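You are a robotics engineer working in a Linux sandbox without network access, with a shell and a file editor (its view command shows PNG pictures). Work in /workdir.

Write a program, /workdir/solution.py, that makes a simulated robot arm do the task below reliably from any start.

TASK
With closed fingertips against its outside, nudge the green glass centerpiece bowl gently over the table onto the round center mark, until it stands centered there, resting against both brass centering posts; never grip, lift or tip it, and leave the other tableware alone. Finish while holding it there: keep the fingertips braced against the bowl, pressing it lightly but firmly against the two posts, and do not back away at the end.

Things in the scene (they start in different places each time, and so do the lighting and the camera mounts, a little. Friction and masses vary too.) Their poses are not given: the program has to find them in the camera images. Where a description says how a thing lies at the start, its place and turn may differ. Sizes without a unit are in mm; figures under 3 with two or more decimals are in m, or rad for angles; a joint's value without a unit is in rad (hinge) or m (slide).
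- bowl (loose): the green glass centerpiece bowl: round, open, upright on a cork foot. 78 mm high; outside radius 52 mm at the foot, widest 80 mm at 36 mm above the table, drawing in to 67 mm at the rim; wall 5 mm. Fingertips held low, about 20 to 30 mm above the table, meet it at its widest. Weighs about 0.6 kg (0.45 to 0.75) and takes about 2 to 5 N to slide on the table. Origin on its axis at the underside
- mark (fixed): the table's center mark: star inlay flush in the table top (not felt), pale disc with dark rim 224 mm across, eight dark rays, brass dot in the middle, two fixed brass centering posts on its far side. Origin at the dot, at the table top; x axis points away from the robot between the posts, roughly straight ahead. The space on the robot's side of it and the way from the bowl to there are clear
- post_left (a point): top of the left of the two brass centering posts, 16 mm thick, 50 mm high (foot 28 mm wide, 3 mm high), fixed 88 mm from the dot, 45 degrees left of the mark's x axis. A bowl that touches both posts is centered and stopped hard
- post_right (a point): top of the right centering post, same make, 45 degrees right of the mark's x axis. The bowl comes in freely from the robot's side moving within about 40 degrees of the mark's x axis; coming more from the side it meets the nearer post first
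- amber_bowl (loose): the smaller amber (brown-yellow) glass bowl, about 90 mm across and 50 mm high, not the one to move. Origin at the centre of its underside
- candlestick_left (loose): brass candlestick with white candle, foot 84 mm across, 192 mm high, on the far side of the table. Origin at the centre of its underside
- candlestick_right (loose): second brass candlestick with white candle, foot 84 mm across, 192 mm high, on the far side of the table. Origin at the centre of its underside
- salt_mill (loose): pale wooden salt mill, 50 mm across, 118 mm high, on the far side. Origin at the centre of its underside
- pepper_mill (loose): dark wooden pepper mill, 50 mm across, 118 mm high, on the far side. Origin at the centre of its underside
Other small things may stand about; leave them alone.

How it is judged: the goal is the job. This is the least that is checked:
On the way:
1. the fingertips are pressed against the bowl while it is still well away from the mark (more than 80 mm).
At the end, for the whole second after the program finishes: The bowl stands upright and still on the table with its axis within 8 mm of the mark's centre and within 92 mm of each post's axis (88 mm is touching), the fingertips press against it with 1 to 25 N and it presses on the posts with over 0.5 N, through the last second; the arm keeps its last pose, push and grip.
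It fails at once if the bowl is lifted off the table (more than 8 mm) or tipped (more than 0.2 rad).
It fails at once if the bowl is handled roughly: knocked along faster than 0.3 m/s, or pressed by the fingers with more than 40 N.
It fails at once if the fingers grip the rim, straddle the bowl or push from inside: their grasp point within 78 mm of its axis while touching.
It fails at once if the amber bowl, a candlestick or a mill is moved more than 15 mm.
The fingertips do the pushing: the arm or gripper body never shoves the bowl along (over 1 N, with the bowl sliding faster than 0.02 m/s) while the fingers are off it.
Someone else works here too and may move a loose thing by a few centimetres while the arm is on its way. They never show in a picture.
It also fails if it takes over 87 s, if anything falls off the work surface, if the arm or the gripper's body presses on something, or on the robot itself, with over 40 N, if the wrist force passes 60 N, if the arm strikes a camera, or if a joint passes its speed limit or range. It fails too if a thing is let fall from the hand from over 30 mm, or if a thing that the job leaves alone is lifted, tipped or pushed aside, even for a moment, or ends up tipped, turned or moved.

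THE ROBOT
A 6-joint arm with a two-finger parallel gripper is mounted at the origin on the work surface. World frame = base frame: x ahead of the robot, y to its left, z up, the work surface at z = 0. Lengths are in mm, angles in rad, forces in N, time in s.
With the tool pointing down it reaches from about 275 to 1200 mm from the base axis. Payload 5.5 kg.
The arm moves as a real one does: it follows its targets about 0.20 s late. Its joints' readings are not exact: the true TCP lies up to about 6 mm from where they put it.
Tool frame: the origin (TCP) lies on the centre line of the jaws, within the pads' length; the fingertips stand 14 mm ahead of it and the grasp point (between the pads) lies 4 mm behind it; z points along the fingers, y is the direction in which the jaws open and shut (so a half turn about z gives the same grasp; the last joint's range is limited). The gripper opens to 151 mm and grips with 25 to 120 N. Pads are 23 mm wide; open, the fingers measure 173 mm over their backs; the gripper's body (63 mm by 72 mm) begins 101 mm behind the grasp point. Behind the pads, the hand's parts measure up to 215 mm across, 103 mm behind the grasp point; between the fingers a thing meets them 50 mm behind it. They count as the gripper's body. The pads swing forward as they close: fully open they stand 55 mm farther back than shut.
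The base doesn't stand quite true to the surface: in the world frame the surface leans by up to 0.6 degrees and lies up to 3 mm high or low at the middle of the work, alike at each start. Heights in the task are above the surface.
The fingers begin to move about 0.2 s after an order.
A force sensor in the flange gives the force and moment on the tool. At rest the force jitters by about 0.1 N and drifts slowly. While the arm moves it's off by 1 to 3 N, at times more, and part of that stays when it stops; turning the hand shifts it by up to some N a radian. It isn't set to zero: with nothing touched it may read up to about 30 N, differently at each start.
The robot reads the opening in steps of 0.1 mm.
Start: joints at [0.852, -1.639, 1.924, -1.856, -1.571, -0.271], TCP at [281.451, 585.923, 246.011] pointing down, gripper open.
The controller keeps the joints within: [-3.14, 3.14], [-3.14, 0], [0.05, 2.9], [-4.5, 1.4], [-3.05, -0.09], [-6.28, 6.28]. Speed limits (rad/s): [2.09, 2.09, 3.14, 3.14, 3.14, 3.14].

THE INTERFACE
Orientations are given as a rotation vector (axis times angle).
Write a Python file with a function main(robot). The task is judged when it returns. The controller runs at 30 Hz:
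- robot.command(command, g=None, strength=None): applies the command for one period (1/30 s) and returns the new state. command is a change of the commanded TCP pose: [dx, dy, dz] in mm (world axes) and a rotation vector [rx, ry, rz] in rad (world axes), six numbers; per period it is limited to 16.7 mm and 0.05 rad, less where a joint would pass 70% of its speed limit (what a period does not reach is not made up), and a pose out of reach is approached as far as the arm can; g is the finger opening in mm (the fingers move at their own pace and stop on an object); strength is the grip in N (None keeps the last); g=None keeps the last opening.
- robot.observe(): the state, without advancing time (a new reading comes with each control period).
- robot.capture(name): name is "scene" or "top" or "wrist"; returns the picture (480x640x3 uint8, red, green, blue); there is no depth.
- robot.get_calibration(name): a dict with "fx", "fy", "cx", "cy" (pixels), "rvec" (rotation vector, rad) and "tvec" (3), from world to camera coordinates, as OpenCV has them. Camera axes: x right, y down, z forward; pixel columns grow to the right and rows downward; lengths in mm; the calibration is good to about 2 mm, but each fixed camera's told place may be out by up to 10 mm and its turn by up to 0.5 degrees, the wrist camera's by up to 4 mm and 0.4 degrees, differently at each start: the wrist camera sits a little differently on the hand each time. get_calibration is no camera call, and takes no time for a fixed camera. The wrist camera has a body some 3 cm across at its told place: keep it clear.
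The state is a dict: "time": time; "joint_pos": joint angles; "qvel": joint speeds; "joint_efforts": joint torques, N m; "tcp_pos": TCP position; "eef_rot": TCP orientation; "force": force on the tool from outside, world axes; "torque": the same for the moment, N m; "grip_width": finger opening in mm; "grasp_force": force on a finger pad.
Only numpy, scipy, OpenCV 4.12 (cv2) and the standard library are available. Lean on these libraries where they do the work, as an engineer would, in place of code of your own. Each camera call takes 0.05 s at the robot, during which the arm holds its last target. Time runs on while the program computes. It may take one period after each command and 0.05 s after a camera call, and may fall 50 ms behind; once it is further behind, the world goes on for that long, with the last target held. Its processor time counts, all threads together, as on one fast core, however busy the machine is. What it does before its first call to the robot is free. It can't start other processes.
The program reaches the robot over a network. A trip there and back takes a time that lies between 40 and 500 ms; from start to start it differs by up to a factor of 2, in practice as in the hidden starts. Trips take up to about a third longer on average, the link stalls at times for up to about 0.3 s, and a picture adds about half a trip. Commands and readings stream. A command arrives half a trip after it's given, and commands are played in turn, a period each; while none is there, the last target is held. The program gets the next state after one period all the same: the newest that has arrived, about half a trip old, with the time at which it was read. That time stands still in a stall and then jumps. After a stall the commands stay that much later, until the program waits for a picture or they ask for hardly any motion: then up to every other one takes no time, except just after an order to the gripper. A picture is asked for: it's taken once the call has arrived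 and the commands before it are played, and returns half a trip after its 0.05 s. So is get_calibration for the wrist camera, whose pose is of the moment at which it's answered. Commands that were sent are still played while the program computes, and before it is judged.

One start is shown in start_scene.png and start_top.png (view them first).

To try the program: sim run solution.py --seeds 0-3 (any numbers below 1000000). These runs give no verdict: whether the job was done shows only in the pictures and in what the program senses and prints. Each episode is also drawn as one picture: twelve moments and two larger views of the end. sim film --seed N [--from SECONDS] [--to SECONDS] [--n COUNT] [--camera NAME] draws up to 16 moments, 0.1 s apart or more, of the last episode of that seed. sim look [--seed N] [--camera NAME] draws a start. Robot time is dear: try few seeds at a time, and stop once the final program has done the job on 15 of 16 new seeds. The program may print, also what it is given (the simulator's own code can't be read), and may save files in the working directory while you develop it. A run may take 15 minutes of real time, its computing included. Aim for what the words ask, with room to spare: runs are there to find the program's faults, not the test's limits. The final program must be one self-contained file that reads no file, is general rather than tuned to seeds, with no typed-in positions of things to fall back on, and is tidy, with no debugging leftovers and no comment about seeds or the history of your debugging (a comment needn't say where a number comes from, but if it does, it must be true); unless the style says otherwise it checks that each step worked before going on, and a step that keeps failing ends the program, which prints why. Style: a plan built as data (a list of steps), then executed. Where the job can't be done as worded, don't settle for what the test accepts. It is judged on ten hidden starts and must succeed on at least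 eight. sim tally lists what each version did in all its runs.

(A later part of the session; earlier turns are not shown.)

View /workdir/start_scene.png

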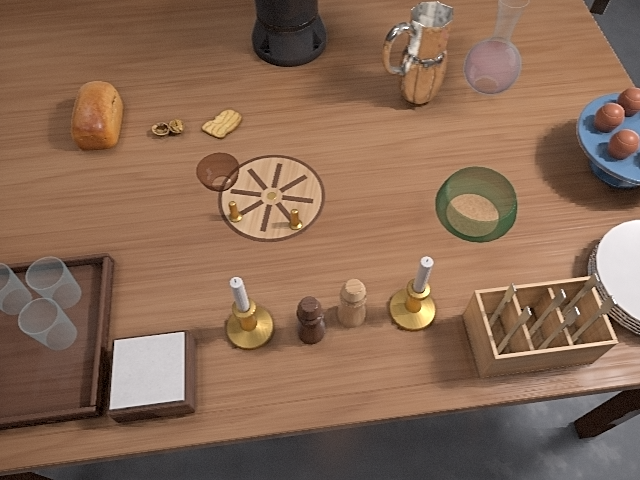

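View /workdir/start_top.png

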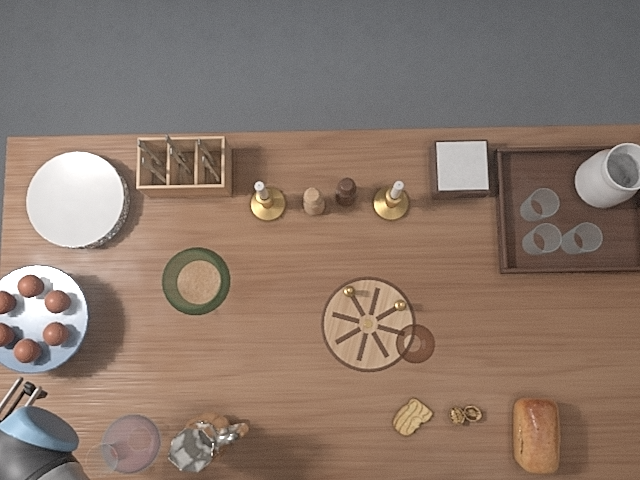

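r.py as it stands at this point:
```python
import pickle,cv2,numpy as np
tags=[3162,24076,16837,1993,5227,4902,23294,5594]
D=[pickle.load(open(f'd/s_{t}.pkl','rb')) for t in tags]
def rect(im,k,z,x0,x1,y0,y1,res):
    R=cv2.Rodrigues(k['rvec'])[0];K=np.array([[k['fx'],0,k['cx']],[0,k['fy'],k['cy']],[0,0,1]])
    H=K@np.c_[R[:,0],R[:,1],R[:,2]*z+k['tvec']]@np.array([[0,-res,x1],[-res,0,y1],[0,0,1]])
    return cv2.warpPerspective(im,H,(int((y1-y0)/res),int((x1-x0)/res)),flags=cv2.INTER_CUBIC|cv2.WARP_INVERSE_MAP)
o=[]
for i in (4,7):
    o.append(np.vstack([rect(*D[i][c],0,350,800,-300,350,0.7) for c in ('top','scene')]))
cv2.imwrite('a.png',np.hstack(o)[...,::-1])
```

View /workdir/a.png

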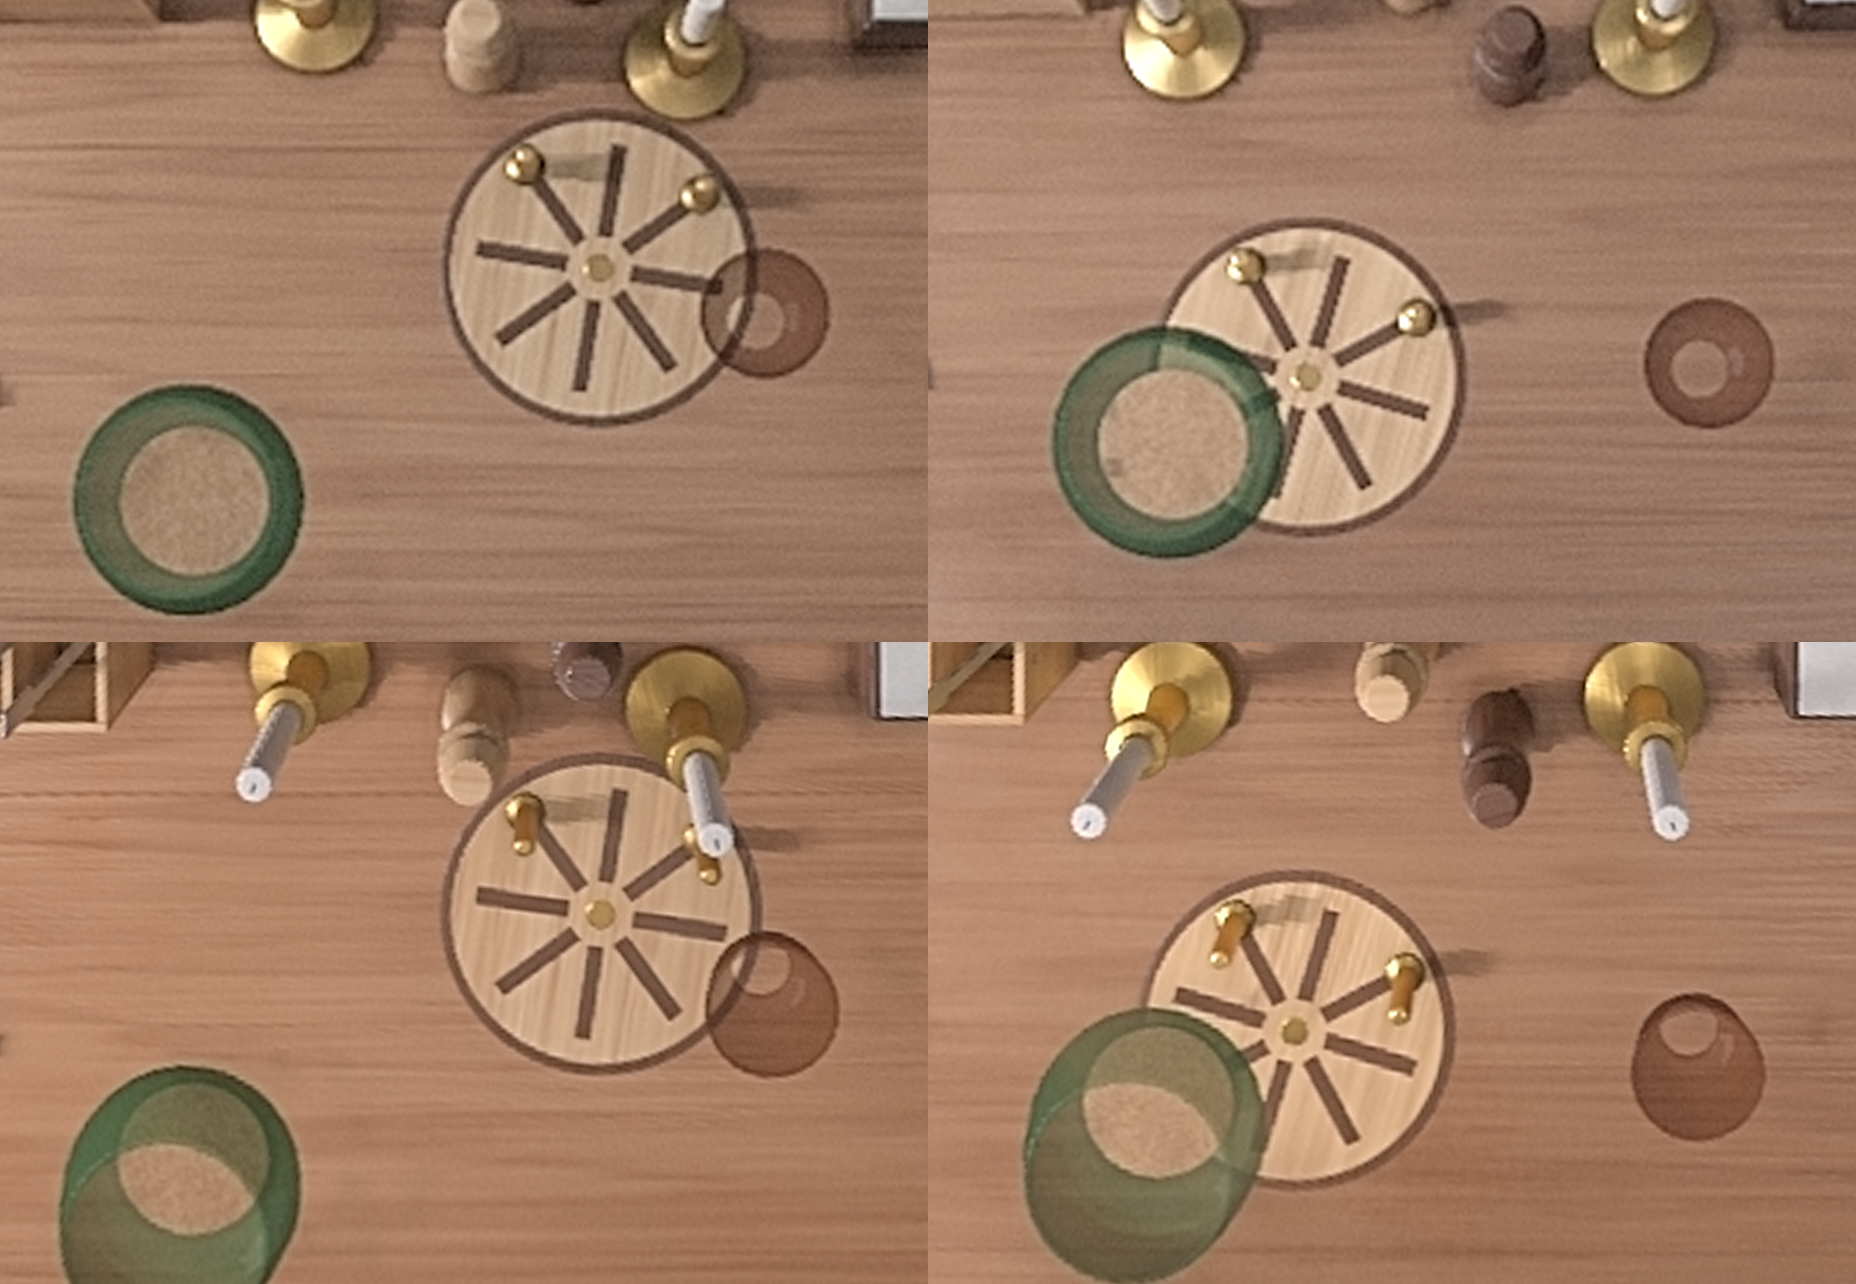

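```bash
cd /workdir; cat > vis.py <<'E'
import numpy as np, cv2
from scipy.optimize import least_squares
from scipy.ndimage import gaussian_filter1d

BOWL_R = 80.0
MAP_X, MAP_Y, MAP_RES = (150.0, 950.0), (-620.0, 620.0), 2.5

def unit(a):
    return np.stack([np.cos(a), np.sin(a)], -1)

class View:
    def __init__(s, image, cal):
        s.rgb = image.astype(np.float32) + 4
        s.K = np.array([[cal['fx'],0,cal['cx']],[0,cal['fy'],cal['cy']],[0,0,1]])
        s.R = cv2.Rodrigues(np.asarray(cal['rvec'],float))[0]; s.t=np.asarray(cal['tvec'],float)
        s.eye = -s.R.T@s.t
    def sample(s, xy, z):
        H = s.K@np.c_[s.R[:,:2], s.R[:,2]*z+s.t]
        uv = cv2.perspectiveTransform(xy.astype(np.float32), H)
        return cv2.remap(s.rgb, uv, None, cv2.INTER_LINEAR, borderMode=cv2.BORDER_CONSTANT, borderValue=(np.nan,)*3)
GRID = np.stack(np.meshgrid(np.arange(*MAP_X,MAP_RES), np.arange(*MAP_Y,MAP_RES), indexing='ij'),-1)
def green(c): return np.log(c[...,1]/c[...,0])
def light(c): return np.log(c.sum(-1))
def ring(r0,r1,size):
    a=np.arange(-size,size+1)*MAP_RES; d=np.hypot(*np.meshgrid(a,a)); k=((d>=r0)&(d<r1)).astype(np.float32); return k/k.sum()
def peak(score):
    i=np.unravel_index(np.argmax(score),score.shape); return GRID[i].copy(), score[i]
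def coarse_bowl(v):
    g=(green(v.sample(GRID,40))>-0.06).astype(np.float32)*(lambda c:c[...,1]>c[...,2]*1.08)(v.sample(GRID,40))
    return peak(cv2.filter2D(g,-1,ring(62,80,38)-ring(82,94,38)))
def coarse_mark(v):
    l=np.nan_to_num(light(v.sample(GRID,0)),nan=5.5)
    dark=np.clip(cv2.morphologyEx(l,cv2.MORPH_BLACKHAT,np.ones((7,7))),0,0.3)
    return peak(cv2.filter2D(dark,-1,ring(105,112,50)-0.5*ring(94,102,50)-0.5*ring(115,123,50)))
E
cat > t.py <<'E'
from vis import *
from r import D
for i,d in enumerate(D):
    v=View(*d['top']);print(i,coarse_bowl(v),coarse_mark(v))
for s in range(8,40):
    v=View(cv2.imread(f'looks/{s}.png')[...,::-1],D[0]['top'][1]);print(s,coarse_bowl(v),coarse_mark(v))
E
python3 t.py
```

```text
0 (array([ 490., -270.]), np.float32(0.8616352)) (array([622.5, -57.5]), np.float32(0.2503409))
1 (array([ 622.5, -227.5]), np.float32(0.8160377)) (array([625. , 107.5]), np.float32(0.22350262))
2 (array([ 425., -110.]), np.float32(0.6352201)) (array([600. , -12.5]), np.float32(0.23747252))
3 (array([440. , 107.5]), np.float32(0.7995283)) (array([530. ,  12.5]), np.float32(0.19213034))
4 (array([447.5, 215. ]), np.float32(0.8168239)) (array([612.5, -70. ]), np.float32(0.23026964))
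5 (array([517.5,  90. ]), np.float32(0.8152515)) (array([605. , -32.5]), np.float32(0.20452218))
6 (array([ 480. , -267.5]), np.float32(0.7106918)) (array([592.5, -32.5]), np.float32(0.23324975))
7 (array([490. , 177.5]), np.float32(0.8482704)) (array([535.,  85.]), np.float32(0.18681812))
8 (array([552.5, 242.5]), np.float32(0.76965404)) (array([512.5,  30. ]), np.float32(0.23003487))
9 (array([ 372.5, -257.5]), np.float32(0.6855346)) (array([617.5,  55. ]), np.float32(0.20827343))
10 (array([ 465., -255.]), np.float32(0.5636792)) (array([592.5, -50. ]), np.float32(0.20056324))
11 (array([470., 170.]), np.float32(0.6949685)) (array([ 617.5, -105. ]), np.float32(0.18653123))
12 (array([ 485. , -112.5]), np.float32(0.8309748)) (array([505. ,  62.5]), np.float32(0.20580074))
13 (array([495. , 287.5]), np.float32(0.65566033)) (array([645., -90.]), np.float32(0.202243))
14 (array([660., 280.]), np.float32(0.7295597)) (array([572.5,  52.5]), np.float32(0.2375181))
15 (array([612.5, 112.5]), np.float32(0.49213836)) (array([532.5, -42.5]), np.float32(0.20553192))
16 (array([412.5, 205. ]), np.float32(0.7617924)) (array([480.,  70.]), np.float32(0.1718243))
17 (array([465., 305.]), np.float32(0.7665094)) (array([570. , -22.5]), np.float32(0.21398495))
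18 (array([ 537.5, -282.5]), np.float32(0.7578616)) (array([600.,  85.]), np.float32(0.1924576))
19 (array([530. , 247.5]), np.float32(0.5966981)) (array([635.,  10.]), np.float32(0.21787621))
20 (array([ 442.5, -290. ]), np.float32(0.6509434)) (array([550.,  20.]), np.float32(0.2178374))
21 (array([570. , 262.5]), np.float32(0.5668239)) (array([592.5, -32.5]), np.float32(0.24450122))
22 (array([527.5, 252.5]), np.float32(0.7704402)) (array([510., -20.]), np.float32(0.23407581))
23 (array([617.5, 307.5]), np.float32(0.7775157)) (array([572.5, -67.5]), np.float32(0.1937646))
24 (array([517.5, 297.5]), np.float32(0.5754717)) (array([550.,  60.]), np.float32(0.23203345))
25 (array([460., 110.]), np.float32(0.65330184)) (array([647.5,  35. ]), np.float32(0.18156701))
26 (array([505., 200.]), np.float32(0.5007861)) (array([512.5, -12.5]), np.float32(0.1921241))
27 (array([470. , 202.5]), np.float32(0.7688679)) (array([ 570., -120.]), np.float32(0.19589521))
28 (array([560. , 292.5]), np.float32(0.5856918)) (array([577.5, -65. ]), np.float32(0.19648744))
29 (array([420., 130.]), np.float32(0.7012578)) (array([ 637.5, -130. ]), np.float32(0.23661222))
30 (array([ 457.5, -295. ]), np.float32(0.43553457)) (array([575. , -47.5]), np.float32(0.24355671))
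31 (array([577.5, 275. ]), np.float32(0.783805)) (array([ 575., -120.]), np.float32(0.18349208))
32 (array([ 537.5, -202.5]), np.float32(0.7625786)) (array([665.,  60.]), np.float32(0.24101178))
33 (array([ 577.5, -155. ]), np.float32(0.8663522)) (array([627.5,  15. ]), np.float32(0.22805487))
34 (array([407.5, 270. ]), np.float32(0.44418237)) (array([600.,  25.]), np.float32(0.19625697))
35 (array([ 595. , -287.5]), np.float32(0.6839622)) (array([ 555., -110.]), np.float32(0.24175464))
36 (array([ 387.5, -227.5]), np.float32(0.6823899)) (array([545. ,  52.5]), np.float32(0.22001715))
37 (array([ 382.5, -302.5]), np.float32(0.89229554)) (array([ 582.5, -105. ]), np.float32(0.24827386))
38 (array([ 475., -170.]), np.float32(0.6509434)) (array([645. ,  32.5]), np.float32(0.2244831))
39 (array([502.5, 260. ]), np.float32(0.6819289)) (array([550. ,  92.5]), np.float32(0.19314076))
```

```bash
cd /workdir; cat vis.py > ex.py; cat >> ex.py <<'E'
import pickle
from scipy.spatial.transform import Rotation as Rot
def main(robot):
    s=robot.observe(); P=np.array(s['tcp_pos']); R0=Rot.from_rotvec(s['eef_rot']).as_matrix(); Y=[np.arctan2(R0[1,0],R0[0,0])]
    log=[];pics=[]
    def cmd(d,dy):
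        s=robot.command([*d,0,0,dy],g=0,strength=40); P[:]+=d; Y[0]+=dy; log.append((s['time'],*P,Y[0],*s['tcp_pos'],*s['force'],*s['torque'],s['grip_width'])); return s
    def move(p,y,v=250,w=0.9,wait=15):
        d=np.array(p)-P; dy=y-Y[0]; n=int(max(np.linalg.norm(d)/v,abs(dy)/w,0.3)*30*1.57)
        for f in np.diff((1-np.cos(np.linspace(0,np.pi,n+1)))/2): cmd(d*f,dy*f)
        for i in range(wait): cmd(np.zeros(3),0)
    def pic(c):
        im=robot.capture(c);s=robot.observe();k=robot.get_calibration(c);pics.append((c,im,k,s));return View(im,k)
    v=pic('top');b,_=coarse_bowl(v);m,_=coarse_mark(v)
    move([*P[:2],300],Y[0],wait=0)
    move([m[0]-40,m[1],220],0);pic('wrist');pic('top')
    move([*P[:2],220],0)
    goal=m-[130,0];a=np.arctan2(*(goal-b)[::-1]);u=unit(a)
    move([*(b-u*80),200],a);b2,_=coarse_bowl(pic('wrist'));pic('top');print(b,b2,m)
    b=b2
    move([*(b-u*115),130],a);pic('wrist')
    move([*(b-u*115),38],a,v=100);pic('wrist');pic('scene')
    for i in range(4):
        move(P+[*(u*30),0],a,v=35);print(P[:2],coarse_bowl(pic('wrist')))
    pic('scene');pic('top')
    pickle.dump((log,pics),open('d/ex_%d.pkl'%m[0],'wb'))
E
sim run ex.py --seeds 4; sim run ex.py --seeds 27; ls d pics | grep -v look
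```

```text
seed 4: ran (25.72 s, 0.21 s of it while the program computed)
  peaks (forces smoothed over 0.04 s; joint_speed as a share of its limit): {'wrist_N': 2.35, 'joint_speed': 0.42}
  printed:
    [450. 215.] [457.5 220. ] [612.5 -70. ]
    [447.86943324 304.45266238] (array([455., 215.]), np.float32(0.4471911))
    [451.2684568  274.64584037] (array([462.5, 185. ]), np.float32(0.45409513))
    [454.66748036 244.83901835] (array([470., 155.]), np.float32(0.4479595))
    [458.06650393 215.03219633] (array([477.5, 127.5]), np.float32(0.44466117))
seed 4 drawn, picture: /workdir/pics/film_9_4.png
1 run
seed 27: ran (25.84 s, 0.15 s of it while the program computed)
  peaks (forces smoothed over 0.04 s; joint_speed as a share of its limit): {'wrist_N': 2.64, 'joint_speed': 0.43}; upsets: ['bowl was moved 32 mm at 3.0 s']
  printed:
    [440. 215.] [407.5 245. ] [ 555.  -107.5]
    [411.44921894 329.90820732] (array([407.5, 240. ]), np.float32(0.40538844))
    [410.05537696 299.94060473] (array([412.5, 212.5]), np.float32(0.41702724))
    [408.66153498 269.97300215] (array([415. , 182.5]), np.float32(0.41027686))
    [407.267693   240.00539957] (array([415. , 152.5]), np.float32(0.4193857))
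seed 27 drawn, picture: /workdir/pics/film_10_27.png
1 run
d:
ex_555.pkl
ex_612.pkl
s_16837.pkl
s_1993.pkl
s_23294.pkl
s_24076.pkl
s_3162.pkl
s_4902.pkl
s_5227.pkl
s_5594.pkl

pics:
film_10_27.png
film_9_4.png
```

View /workdir/pics/film_10_27.png

```bash
cd /workdir; cat > t2.py <<'E'
import pickle,cv2,numpy as np
for n in (555,612):
    log,pics=pickle.load(open(f'd/ex_{n}.pkl','rb'))
    ims=[pics[i][1][...,::-1] for i in (0,1,4,3,5,6,8,11,12)]
    cv2.imwrite(f'e{n}.png',np.vstack([np.hstack(ims[i:i+3]) for i in (0,3,6)]))
    np.set_printoptions(precision=2,suppress=True,linewidth=200)
    if n==612: print(np.array(log)[-290::5])
E
python3 t2.py; python3 -c "import matplotlib"
```

View /workdir/e612.png

View /workdir/e555.png

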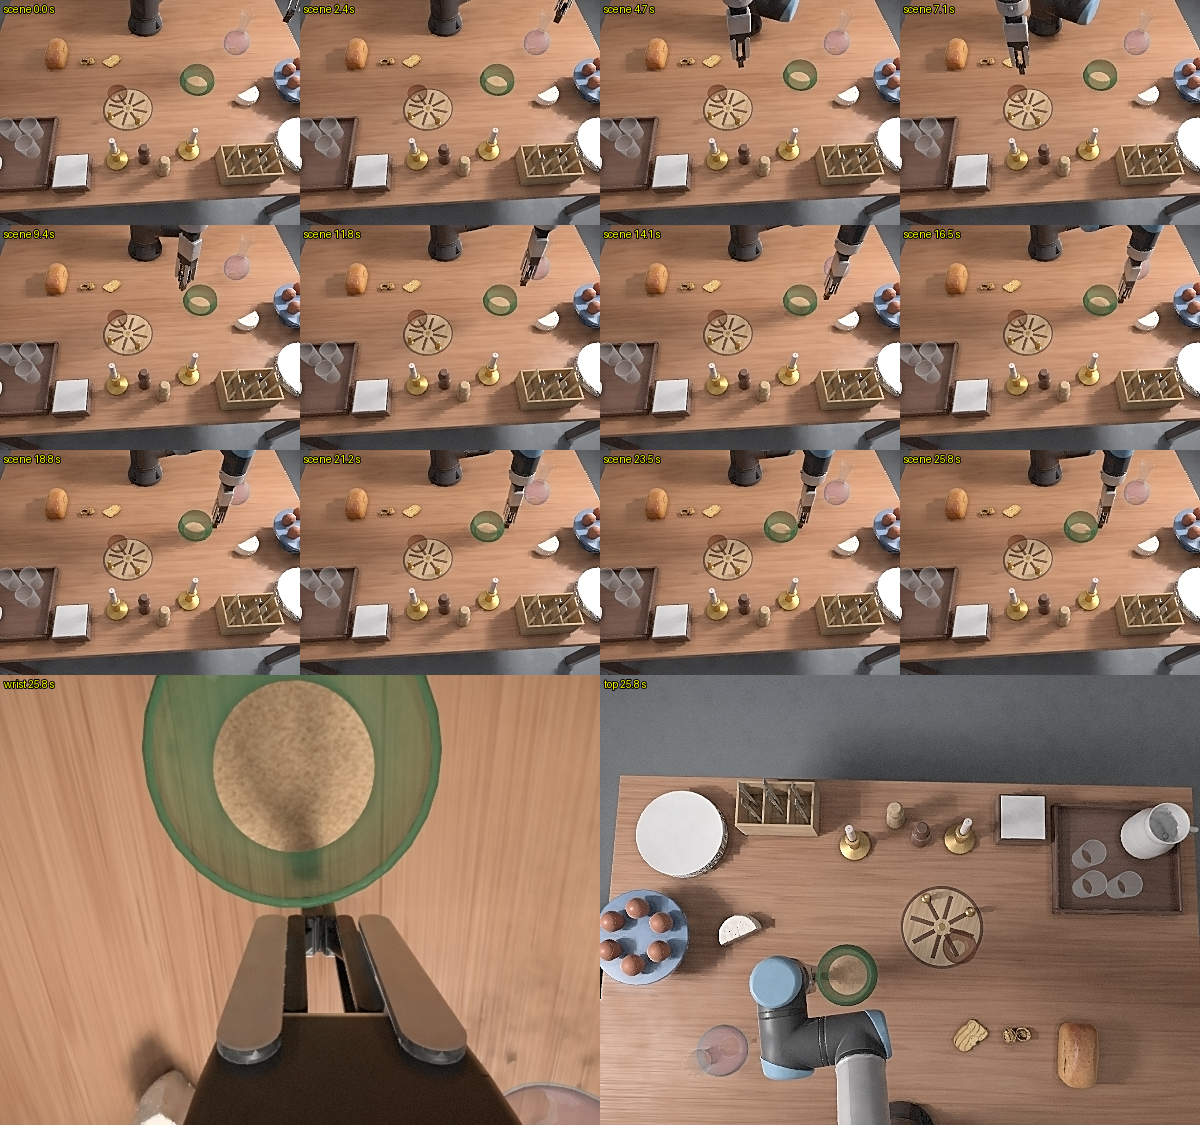

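```text
[[ 11.68 444.47 334.26 130.    -1.46 443.71 319.23 156.66 -14.41   6.78  -7.15   0.18   0.37   0.07   0.  ]
 [ 11.85 444.47 334.26 130.    -1.46 444.02 330.57 135.95 -14.82   6.65  -7.07   0.24   0.39   0.08  -0.  ]
 [ 12.02 444.47 334.26 130.    -1.46 444.31 333.58 130.99 -14.53   6.6   -6.33   0.16   0.38   0.07  -0.  ]
 [ 12.6  444.47 334.26 128.05  -1.46 444.47 334.26 130.   -14.34   6.65  -6.55   0.14   0.38   0.07   0.  ]
 [ 12.77 444.47 334.26 120.41  -1.46 444.5  334.27 129.74 -14.48   6.66  -6.19   0.13   0.38   0.07   0.  ]
 [ 12.91 444.47 334.26 107.96  -1.46 444.57 334.3  127.46 -14.8    6.42  -6.06   0.13   0.39   0.08  -0.  ]
 [ 13.1  444.47 334.26  92.36  -1.46 444.61 334.31 118.66 -14.74   6.95  -6.19   0.14   0.4    0.08   0.  ]
 [ 13.25 444.47 334.26  75.64  -1.46 444.56 334.29 108.26 -14.62   6.99  -6.1    0.12   0.4    0.07   0.  ]
 [ 13.44 444.47 334.26  60.04  -1.46 444.63 334.32  92.1  -14.25   7.03  -5.65   0.15   0.4    0.07   0.  ]
 [ 13.61 444.47 334.26  47.59  -1.46 444.59 334.3   75.98 -14.58   7.07  -6.9    0.14   0.39   0.07   0.  ]
 [ 13.73 444.47 334.26  39.95  -1.46 444.55 334.29  64.35 -14.79   6.54  -6.56   0.14   0.39   0.07   0.  ]
 [ 13.93 444.47 334.26  38.    -1.46 444.47 334.26  49.14 -14.75   6.81  -6.63   0.14   0.39   0.07   0.  ]
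 [ 14.11 444.47 334.26  38.    -1.46 444.38 334.22  41.07 -14.31   6.87  -7.03   0.13   0.39   0.08   0.  ]
 [ 14.23 444.47 334.26  38.    -1.46 444.39 334.23  38.85 -14.68   6.9   -6.35   0.13   0.4    0.07  -0.  ]
 [ 15.04 444.48 334.21  38.    -1.46 444.47 334.26  38.   -14.52   6.76  -6.28   0.14   0.39   0.07   0.  ]
 [ 15.21 444.66 332.64  38.    -1.46 444.47 334.25  38.   -14.48   6.86  -6.47   0.14   0.39   0.06   0.  ]
 [ 15.37 445.07 329.04  38.    -1.46 444.53 333.85  38.   -14.35   6.65  -6.16   0.14   0.4    0.07   0.  ]
 [ 15.53 445.64 323.96  38.    -1.46 444.7  332.25  38.   -14.75   6.67  -6.78   0.15   0.39   0.08   0.  ]
 [ 15.69 446.3  318.19  38.    -1.46 445.08 329.    38.   -15.38   7.03  -6.02   0.16   0.4    0.07  -0.  ]
 [ 15.87 446.94 312.59  38.    -1.46 445.65 324.    38.   -14.59   6.46  -6.22   0.15   0.39   0.07  -0.  ]
 [ 15.98 447.46 308.02  38.    -1.46 446.08 320.22  38.   -14.96   6.72  -7.01   0.14   0.4    0.07  -0.  ]
 [ 16.2  447.79 305.18  38.    -1.46 446.87 313.25  38.   -15.53   6.72  -6.93   0.1    0.4    0.07  -0.  ]
 [ 16.36 447.87 304.45  38.    -1.46 447.29 309.64  38.   -15.33   6.67  -6.82   0.13   0.39   0.08  -0.  ]
 [ 16.53 447.87 304.45  38.    -1.46 447.65 306.39  38.01 -14.84   7.61  -6.59   0.51   0.46   0.05   0.  ]
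 [ 16.71 447.87 304.45  38.    -1.46 447.81 304.91  38.01 -14.66   8.16  -6.37   0.58   0.47   0.05   0.  ]
 [ 17.27 447.87 304.41  38.    -1.46 447.86 304.55  38.01 -15.11   7.77  -6.34   0.6    0.48   0.05   0.  ]
 [ 17.48 448.05 302.83  38.    -1.46 447.86 304.55  38.01 -14.97   8.    -6.37   0.59   0.47   0.06   0.  ]
 [ 17.65 448.47 299.23  38.    -1.46 447.89 304.24  38.01 -14.91   8.27  -6.62   0.64   0.48   0.06   0.  ]
 [ 17.81 449.04 294.15  38.    -1.46 448.08 302.59  38.02 -14.58   8.33  -6.02   0.64   0.47   0.06   0.  ]
 [ 17.98 449.7  288.38  38.    -1.46 448.51 298.87  38.02 -14.74   8.15  -6.48   0.63   0.49   0.05   0.  ]
 [ 18.15 450.34 282.78  38.    -1.46 449.09 293.9   38.03 -14.6    8.11  -5.98   0.62   0.48   0.06   0.  ]
 [ 18.31 450.86 278.22  38.    -1.46 449.71 288.58  38.03 -14.95   7.67  -6.9    0.61   0.48   0.06   0.  ]
 [ 18.48 451.19 275.38  38.    -1.46 450.34 283.15  38.04 -15.23   8.68  -5.97   0.62   0.49   0.06   0.  ]
 [ 18.64 451.27 274.65  38.    -1.46 450.85 278.71  38.05 -15.     7.87  -6.16   0.59   0.5    0.06   0.  ]
 [ 18.79 451.27 274.65  38.    -1.46 451.15 276.15  38.05 -15.5    8.23  -5.83   0.61   0.5    0.06   0.  ]
 [ 18.97 451.27 274.65  38.    -1.46 451.28 275.01  38.05 -15.     8.1   -5.68   0.62   0.51   0.06   0.  ]
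 [ 19.52 451.27 274.6   38.    -1.46 451.3  274.76  38.05 -15.2    7.94  -5.88   0.64   0.5    0.06   0.  ]
 [ 19.68 451.45 273.02  38.    -1.46 451.3  274.76  38.05 -15.14   7.92  -5.63   0.64   0.5    0.06   0.  ]
 [ 19.84 451.86 269.42  38.    -1.46 451.33 274.57  38.05 -15.07   8.24  -5.79   0.65   0.52   0.06   0.  ]
 [ 20.03 452.44 264.35  38.    -1.46 451.53 272.8   38.06 -14.75   8.31  -5.85   0.68   0.52   0.05   0.  ]
 [ 20.19 453.1  258.57  38.    -1.46 451.91 269.52  38.06 -15.24   8.49  -5.56   0.68   0.52   0.06   0.  ]
 [ 20.38 453.74 252.98  38.    -1.46 452.53 264.26  38.07 -14.69   8.56  -5.8    0.68   0.52   0.05   0.  ]
 [ 20.54 454.26 248.41  38.    -1.46 453.14 259.05  38.08 -15.25   7.88  -5.26   0.67   0.53   0.06   0.  ]
 [ 20.72 454.58 245.57  38.    -1.46 453.8  253.36  38.09 -15.14   7.74  -5.07   0.66   0.54   0.06   0.  ]
 [ 20.85 454.67 244.84  38.    -1.46 454.22 249.69  38.09 -15.29   7.76  -4.88   0.65   0.53   0.06   0.  ]
 [ 21.05 454.67 244.84  38.    -1.46 454.62 246.14  38.09 -15.36   8.11  -5.12   0.65   0.54   0.06   0.  ]
 [ 21.22 454.67 244.84  38.    -1.46 454.73 245.19  38.09 -15.47   8.22  -4.77   0.67   0.55   0.06   0.  ]
 [ 21.76 454.67 244.79  38.    -1.46 454.75 244.97  38.09 -15.73   8.3   -4.77   0.68   0.57   0.06   0.  ]
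 [ 21.92 454.85 243.21  38.    -1.46 454.75 244.97  38.09 -15.54   8.54  -4.82   0.69   0.57   0.06   0.  ]
 [ 22.1  455.26 239.61  38.    -1.46 454.79 244.59  38.09 -15.52   8.59  -4.59   0.72   0.55   0.05   0.  ]
 [ 22.25 455.84 234.54  38.    -1.46 454.98 243.01  38.1  -15.12   9.2   -4.84   0.73   0.56   0.06   0.  ]
 [ 22.43 456.5  228.77  38.    -1.46 455.41 239.29  38.1  -14.96   8.65  -5.15   0.73   0.56   0.05   0.  ]
 [ 22.59 457.14 223.17  38.    -1.46 455.98 234.32  38.1  -15.01   8.22  -5.49   0.69   0.55   0.06   0.  ]
 [ 22.77 457.66 218.6   38.    -1.46 456.65 228.42  38.09 -15.54   8.65  -4.6    0.69   0.56   0.06   0.  ]
 [ 22.91 457.98 215.76  38.    -1.46 457.17 223.89  38.09 -14.62   8.09  -4.82   0.67   0.54   0.04   0.  ]
 [ 23.09 458.07 215.03  38.    -1.46 457.71 219.08  38.09 -15.43   8.06  -4.68   0.65   0.55   0.06   0.  ]
 [ 23.25 458.07 215.03  38.    -1.46 458.   216.41  38.08 -15.39   8.09  -4.65   0.64   0.54   0.06   0.  ]
 [ 23.43 458.07 215.03  38.    -1.46 458.12 215.37  38.08 -15.37   7.98  -4.89   0.66   0.53   0.07   0.  ]]
Traceback (most recent call last):
  File "<string>", line 1, in <module>
    import matplotlib
ModuleNotFoundError: No module named 'matplotlib'
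```

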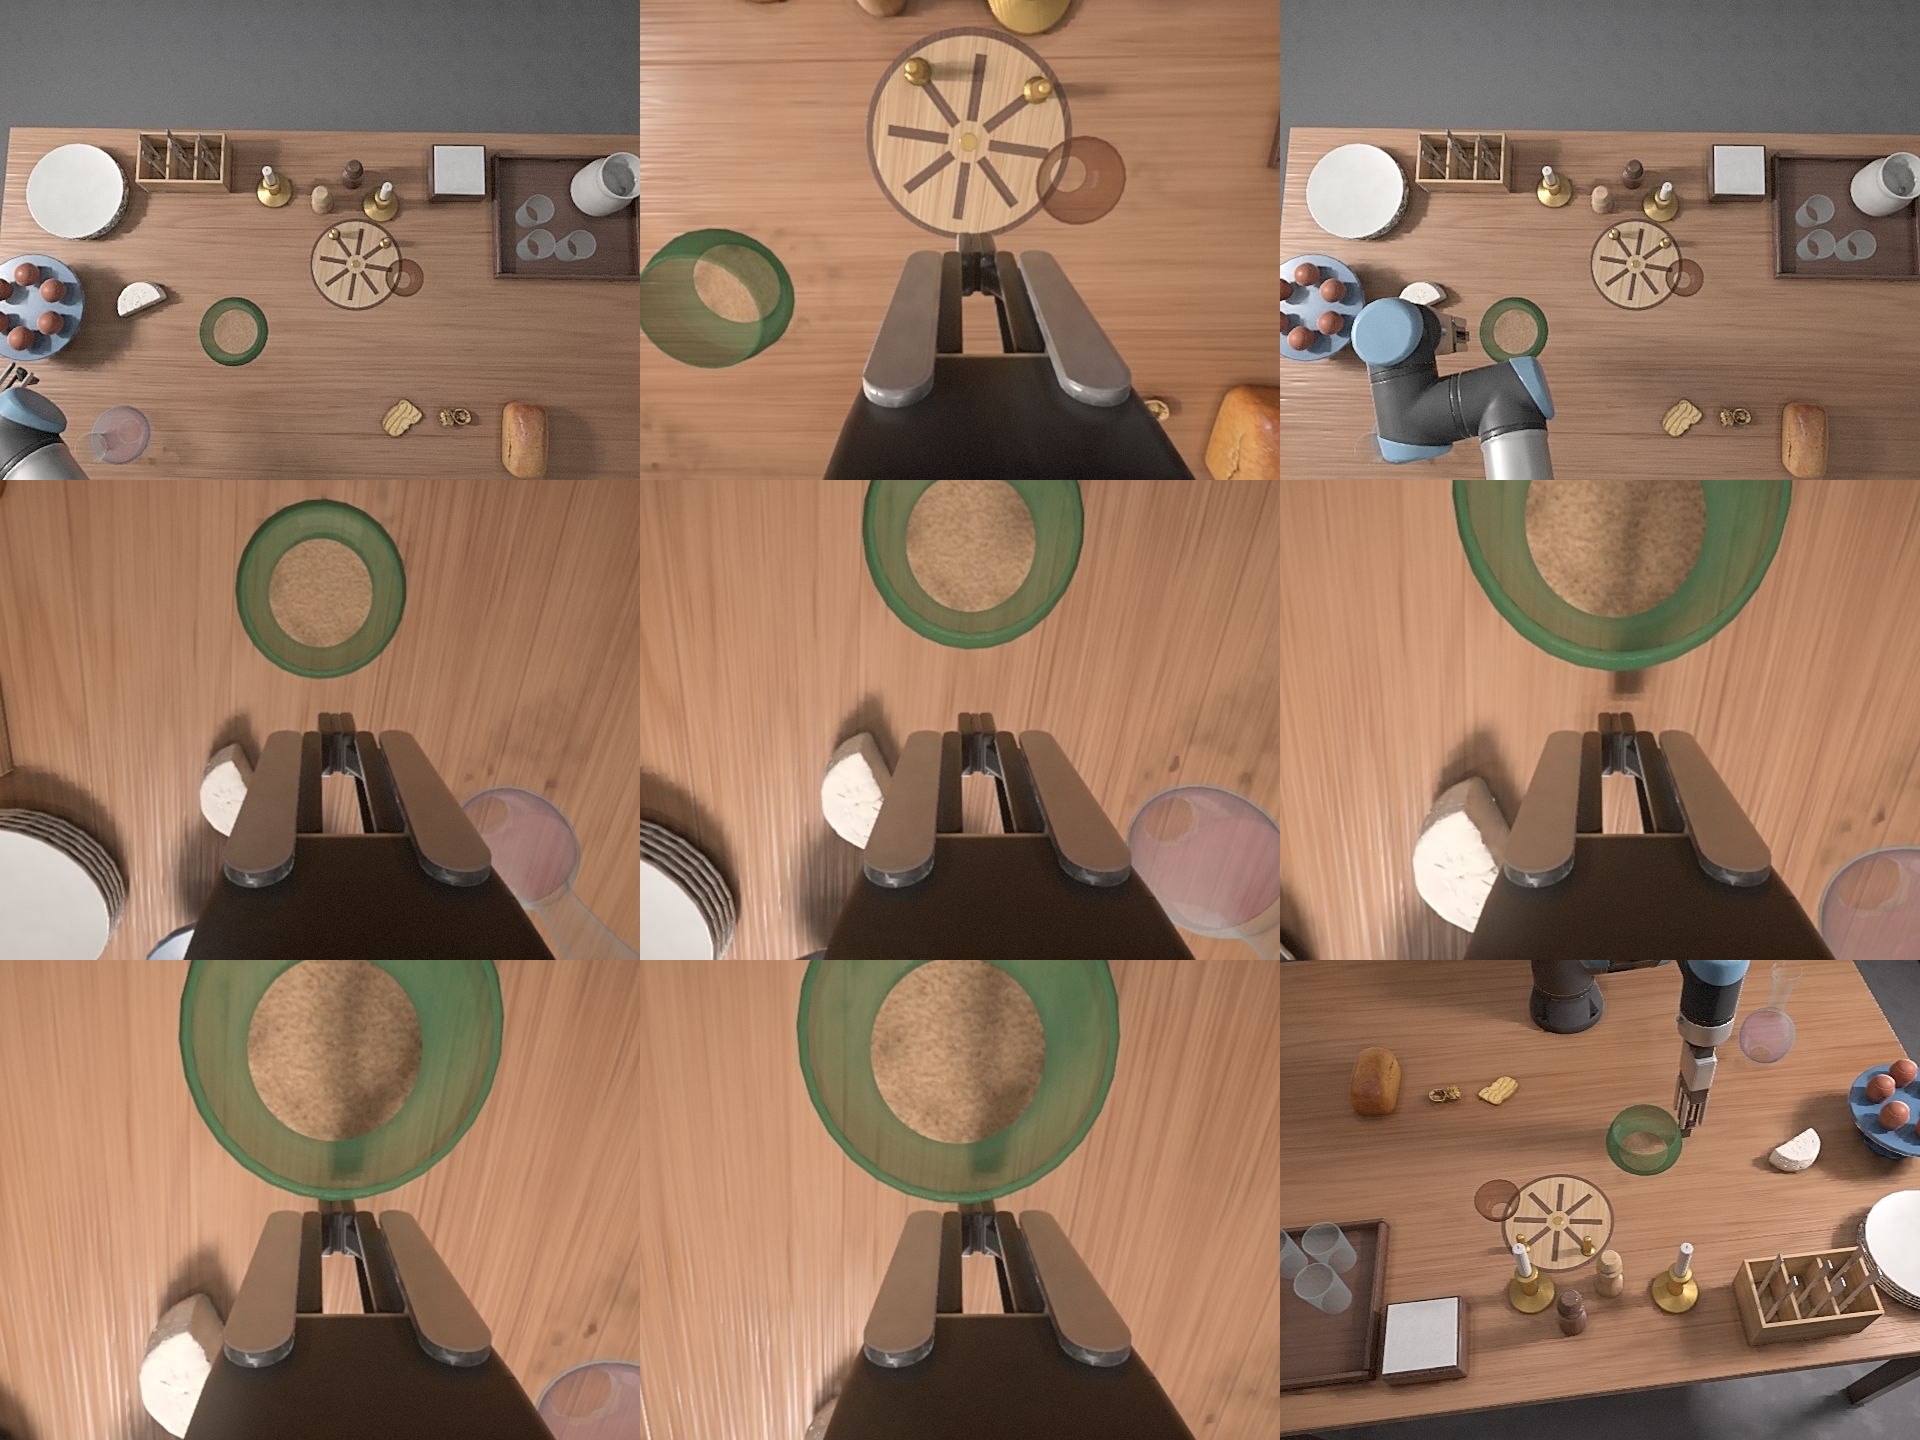

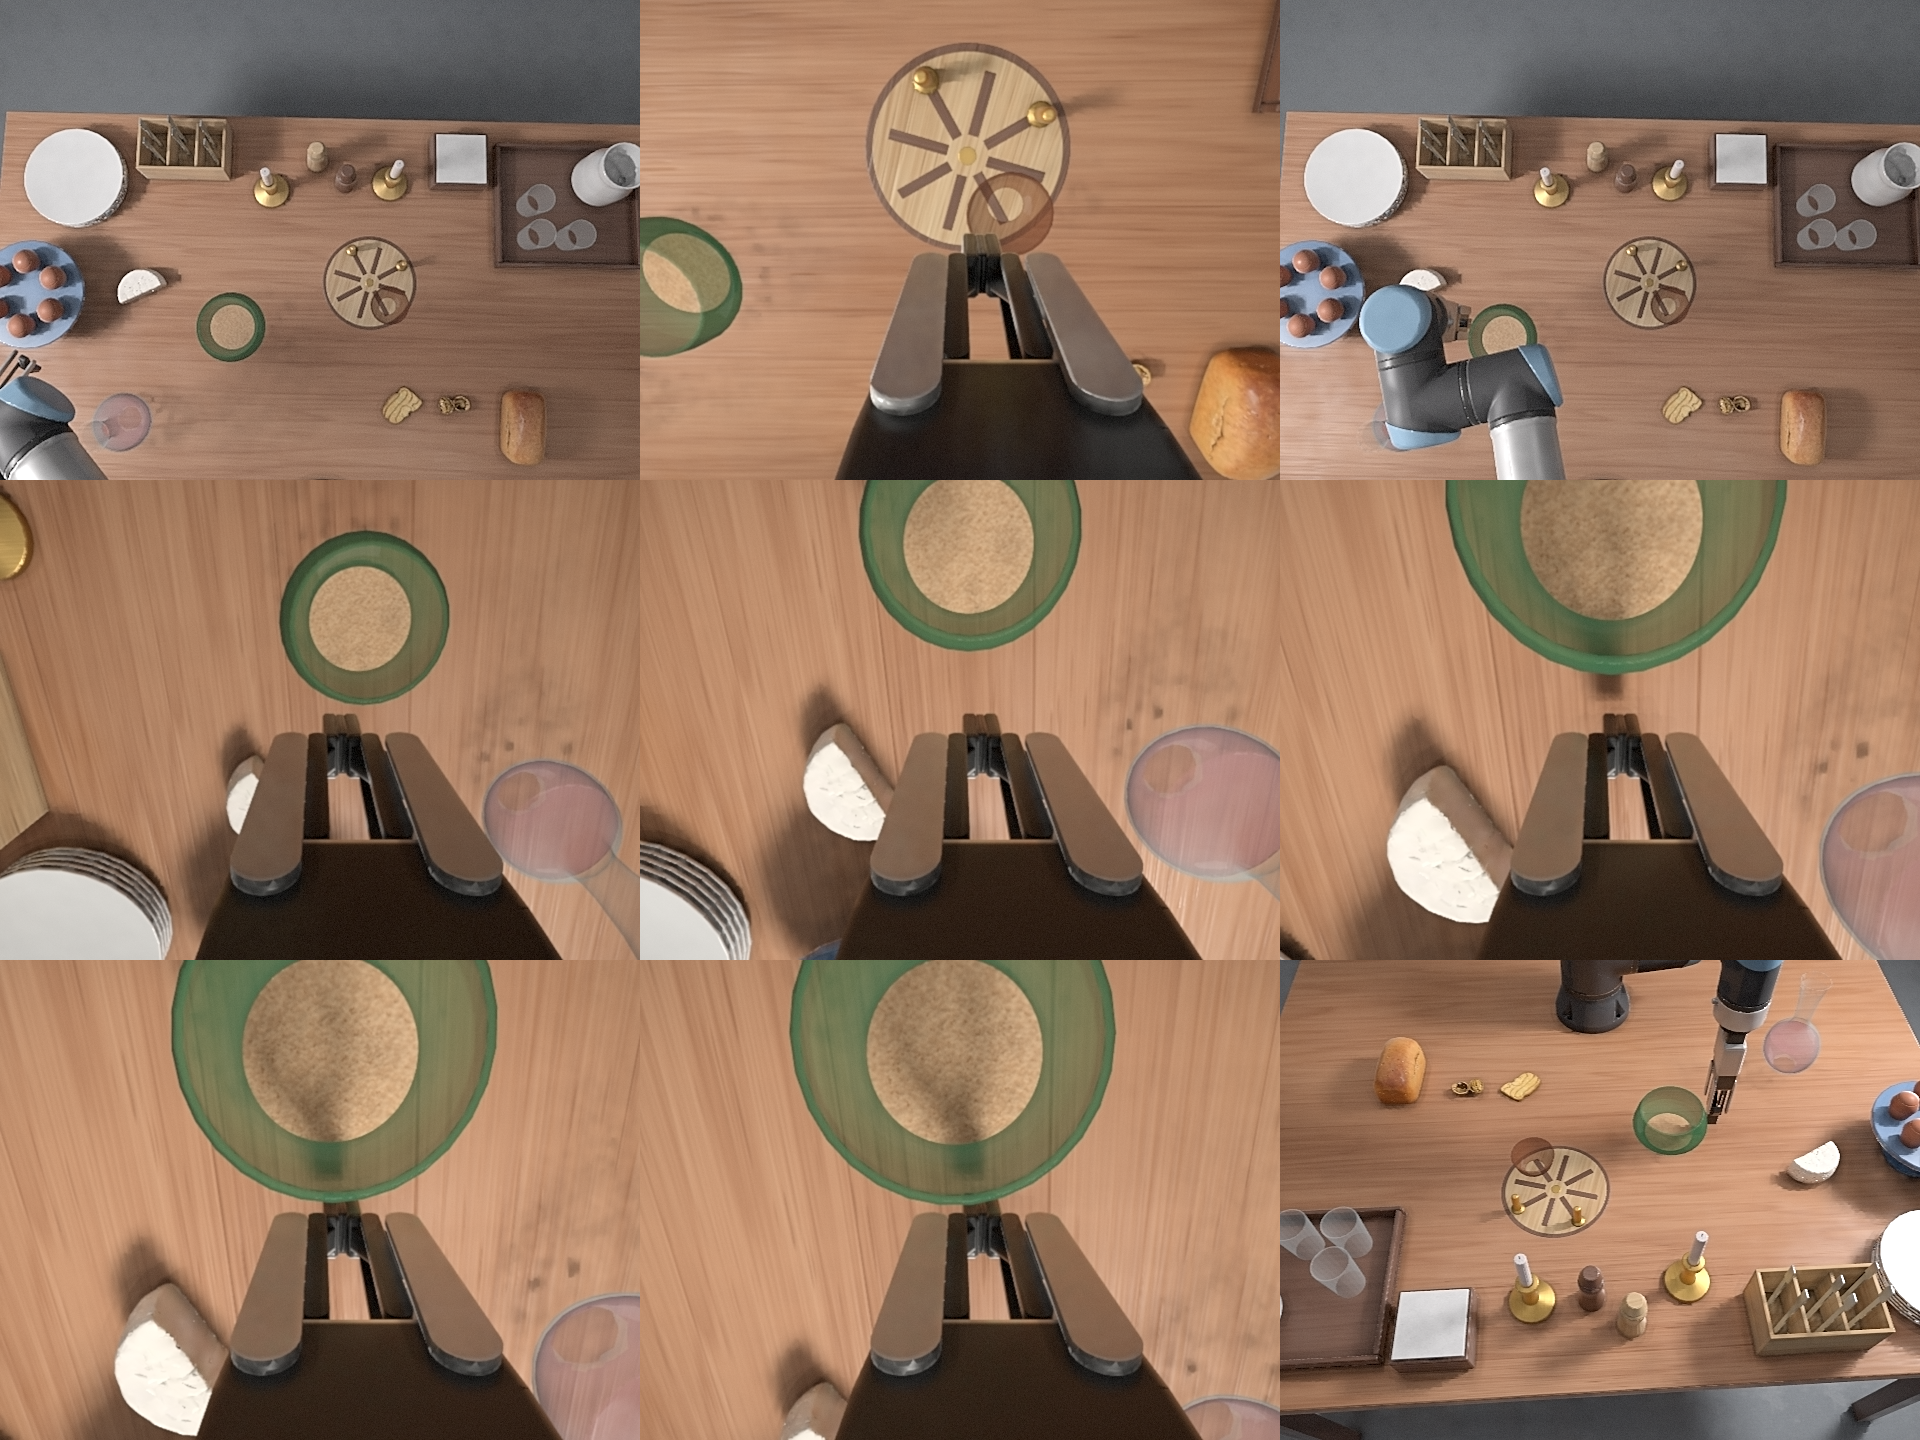

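```bash
cd /workdir; cat > t3.py <<'E'
import pickle,cv2,numpy as np
from vis import *
o=[]
for n in (555,612):
    log,pics=pickle.load(open(f'd/ex_{n}.pkl','rb'))
    o.append(cv2.resize(pics[12][1][80:220,320:470,::-1],None,fx=6,fy=6,interpolation=cv2.INTER_CUBIC))
cv2.imwrite('a.png',np.hstack(o))
v=View(*pics[1][1:3]);c,_=coarse_mark(v);print(c)
def edge(v,c,r,z,f,span,sign):
    a=np.linspace(0,2*np.pi,180,endpoint=False);rs=np.arange(r-span,r+span,0.25)
    p=f(v.sample(c+unit(a)[:,None]*rs[None,:,None],z));g=sign*gaussian_filter1d(p,3,axis=1,order=1)
    ok=np.isfinite(g).all(1);P=(c+unit(a)*rs[np.argmax(np.nan_to_num(g),1)][:,None])[ok]
    s=least_squares(lambda x:np.linalg.norm(P-x[:2],axis=1)-x[2],[*c,r],loss='cauchy',f_scale=0.7)
    return s.x.round(2),np.mean(abs(s.fun)<1.5).round(2),len(P)
for n in (555,612):
    log,pics=pickle.load(open(f'd/ex_{n}.pkl','rb'))
    for i in (0,1):
        v=View(*pics[i][1:3]);c,_=coarse_mark(v);print('mark',edge(v,c,106,0,light,8,-1),edge(v,c,112,0,light,8,1))
        if n==612: print('amber',edge(v,c+[-37,-110],44,50,green,10,1),edge(v,c+[-37,-110],44,50,light,10,1))
    for i in (0,3,5,6,8,9,10,11):
        v=View(*pics[i][1:3]);c,_=coarse_bowl(v);print(i,v.eye.round(1),pics[i][3]['tcp_pos'].round(1),edge(v,c,78,55,green,10,-1),edge(v,c,50,5,green,10,1))
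E
python3 t3.py
```

View /workdir/a.png

```text
[625. -70.]
mark (array([ 555.19, -107.59,  104.89]), np.float64(0.96), 180) (array([ 555.36, -108.67,  111.41]), np.float64(0.91), 180)
mark (array([ 551.93, -106.85,  104.98]), np.float64(0.93), 180) (array([ 552.15, -107.47,  112.59]), np.float64(0.94), 180)
0 [ 440.2   28.2 1427.4] [281.5 585.9 246. ] (array([442.32, 211.36,  75.64]), np.float64(1.0), 180) (array([442.68, 214.68,  54.9 ]), np.float64(0.99), 180)
3 [447.9 214.3 410.3] [443.7 294.9 200. ] (array([409.62, 241.26,  75.3 ]), np.float64(1.0), 180) (array([408.91, 242.33,  53.75]), np.float64(1.0), 180)
5 [417.  279.2 340.3] [412.9 359.8 130. ] (array([409.09, 243.96,  74.49]), np.float64(1.0), 113) (array([409.06, 242.85,  53.33]), np.float64(1.0), 141)
6 [417.  279.2 248.3] [412.8 359.9  38. ] (array([408.81, 242.23,  75.33]), np.float64(1.0), 97) (array([408.94, 242.31,  52.84]), np.float64(1.0), 113)
8 [415.6 249.3 248.3] [411.5 330.   38. ] (array([408.96, 238.17,  75.73]), np.float64(1.0), 116) (array([409.37, 238.63,  52.89]), np.float64(1.0), 148)
9 [414.2 219.4 248.4] [410.1 300.1  38.1] (array([412.33, 209.05,  75.66]), np.float64(0.99), 118) (array([412.54, 209.33,  52.96]), np.float64(1.0), 154)
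10 [412.9 189.4 248.4] [408.8 270.1  38.1] (array([414.1 , 179.42,  75.7 ]), np.float64(1.0), 118) (array([414.23, 179.68,  53.01]), np.float64(1.0), 154)
11 [411.5 159.5 248.4] [407.4 240.2  38.2] (array([414.81, 149.54,  75.79]), np.float64(1.0), 118) (array([414.84, 149.78,  53.04]), np.float64(1.0), 154)
mark (array([612.45, -68.49, 104.22]), np.float64(0.97), 180) (array([612.44, -69.43, 110.58]), np.float64(0.87), 180)
amber (array([ 575.49, -178.88,   43.22]), np.float64(0.98), 180) (array([ 575.5 , -178.89,   43.47]), np.float64(0.98), 180)
mark (array([624.16, -70.33, 104.65]), np.float64(0.97), 180) (array([624.36, -70.76, 112.23]), np.float64(0.89), 180)
amber (array([ 588.72, -181.62,   44.25]), np.float64(0.99), 180) (array([ 588.72, -181.64,   44.36]), np.float64(0.97), 180)
0 [ 427.5   -2.3 1420.7] [281.5 585.9 246. ] (array([449.07, 210.24,  75.16]), np.float64(1.0), 180) (array([449.66, 213.75,  54.31]), np.float64(0.92), 180)
3 [457.9 215.5 410.3] [440.9 294.5 200. ] (array([457.84, 216.15,  73.96]), np.float64(1.0), 180) (array([458.02, 216.44,  53.19]), np.float64(0.99), 180)
5 [461.4 255.3 340.3] [444.5 334.2 130.1] (array([457.64, 218.07,  73.95]), np.float64(1.0), 111) (array([457.89, 216.91,  52.67]), np.float64(0.97), 137)
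6 [461.4 255.3 248.3] [444.5 334.3  38. ] (array([456.79, 216.21,  74.56]), np.float64(0.99), 96) (array([457.59, 216.16,  52.16]), np.float64(1.0), 111)
8 [464.8 225.6 248.3] [447.9 304.6  38. ] (array([456.9 , 212.49,  75.17]), np.float64(1.0), 116) (array([458.12, 213.16,  52.19]), np.float64(1.0), 149)
9 [468.2 195.8 248.4] [451.3 274.8  38.1] (array([463.05, 183.4 ,  75.15]), np.float64(1.0), 116) (array([464.09, 183.95,  52.24]), np.float64(1.0), 148)
10 [471.7 166.  248.4] [454.8 245.   38.1] (array([469.89, 154.66,  75.08]), np.float64(1.0), 115) (array([470.79, 155.05,  52.35]), np.float64(1.0), 146)
11 [475.  136.2 248.4] [458.1 215.2  38.1] (array([477.46, 126.09,  75.1 ]), np.float64(1.0), 117) (array([478.14, 126.38,  52.41]), np.float64(1.0), 150)
```

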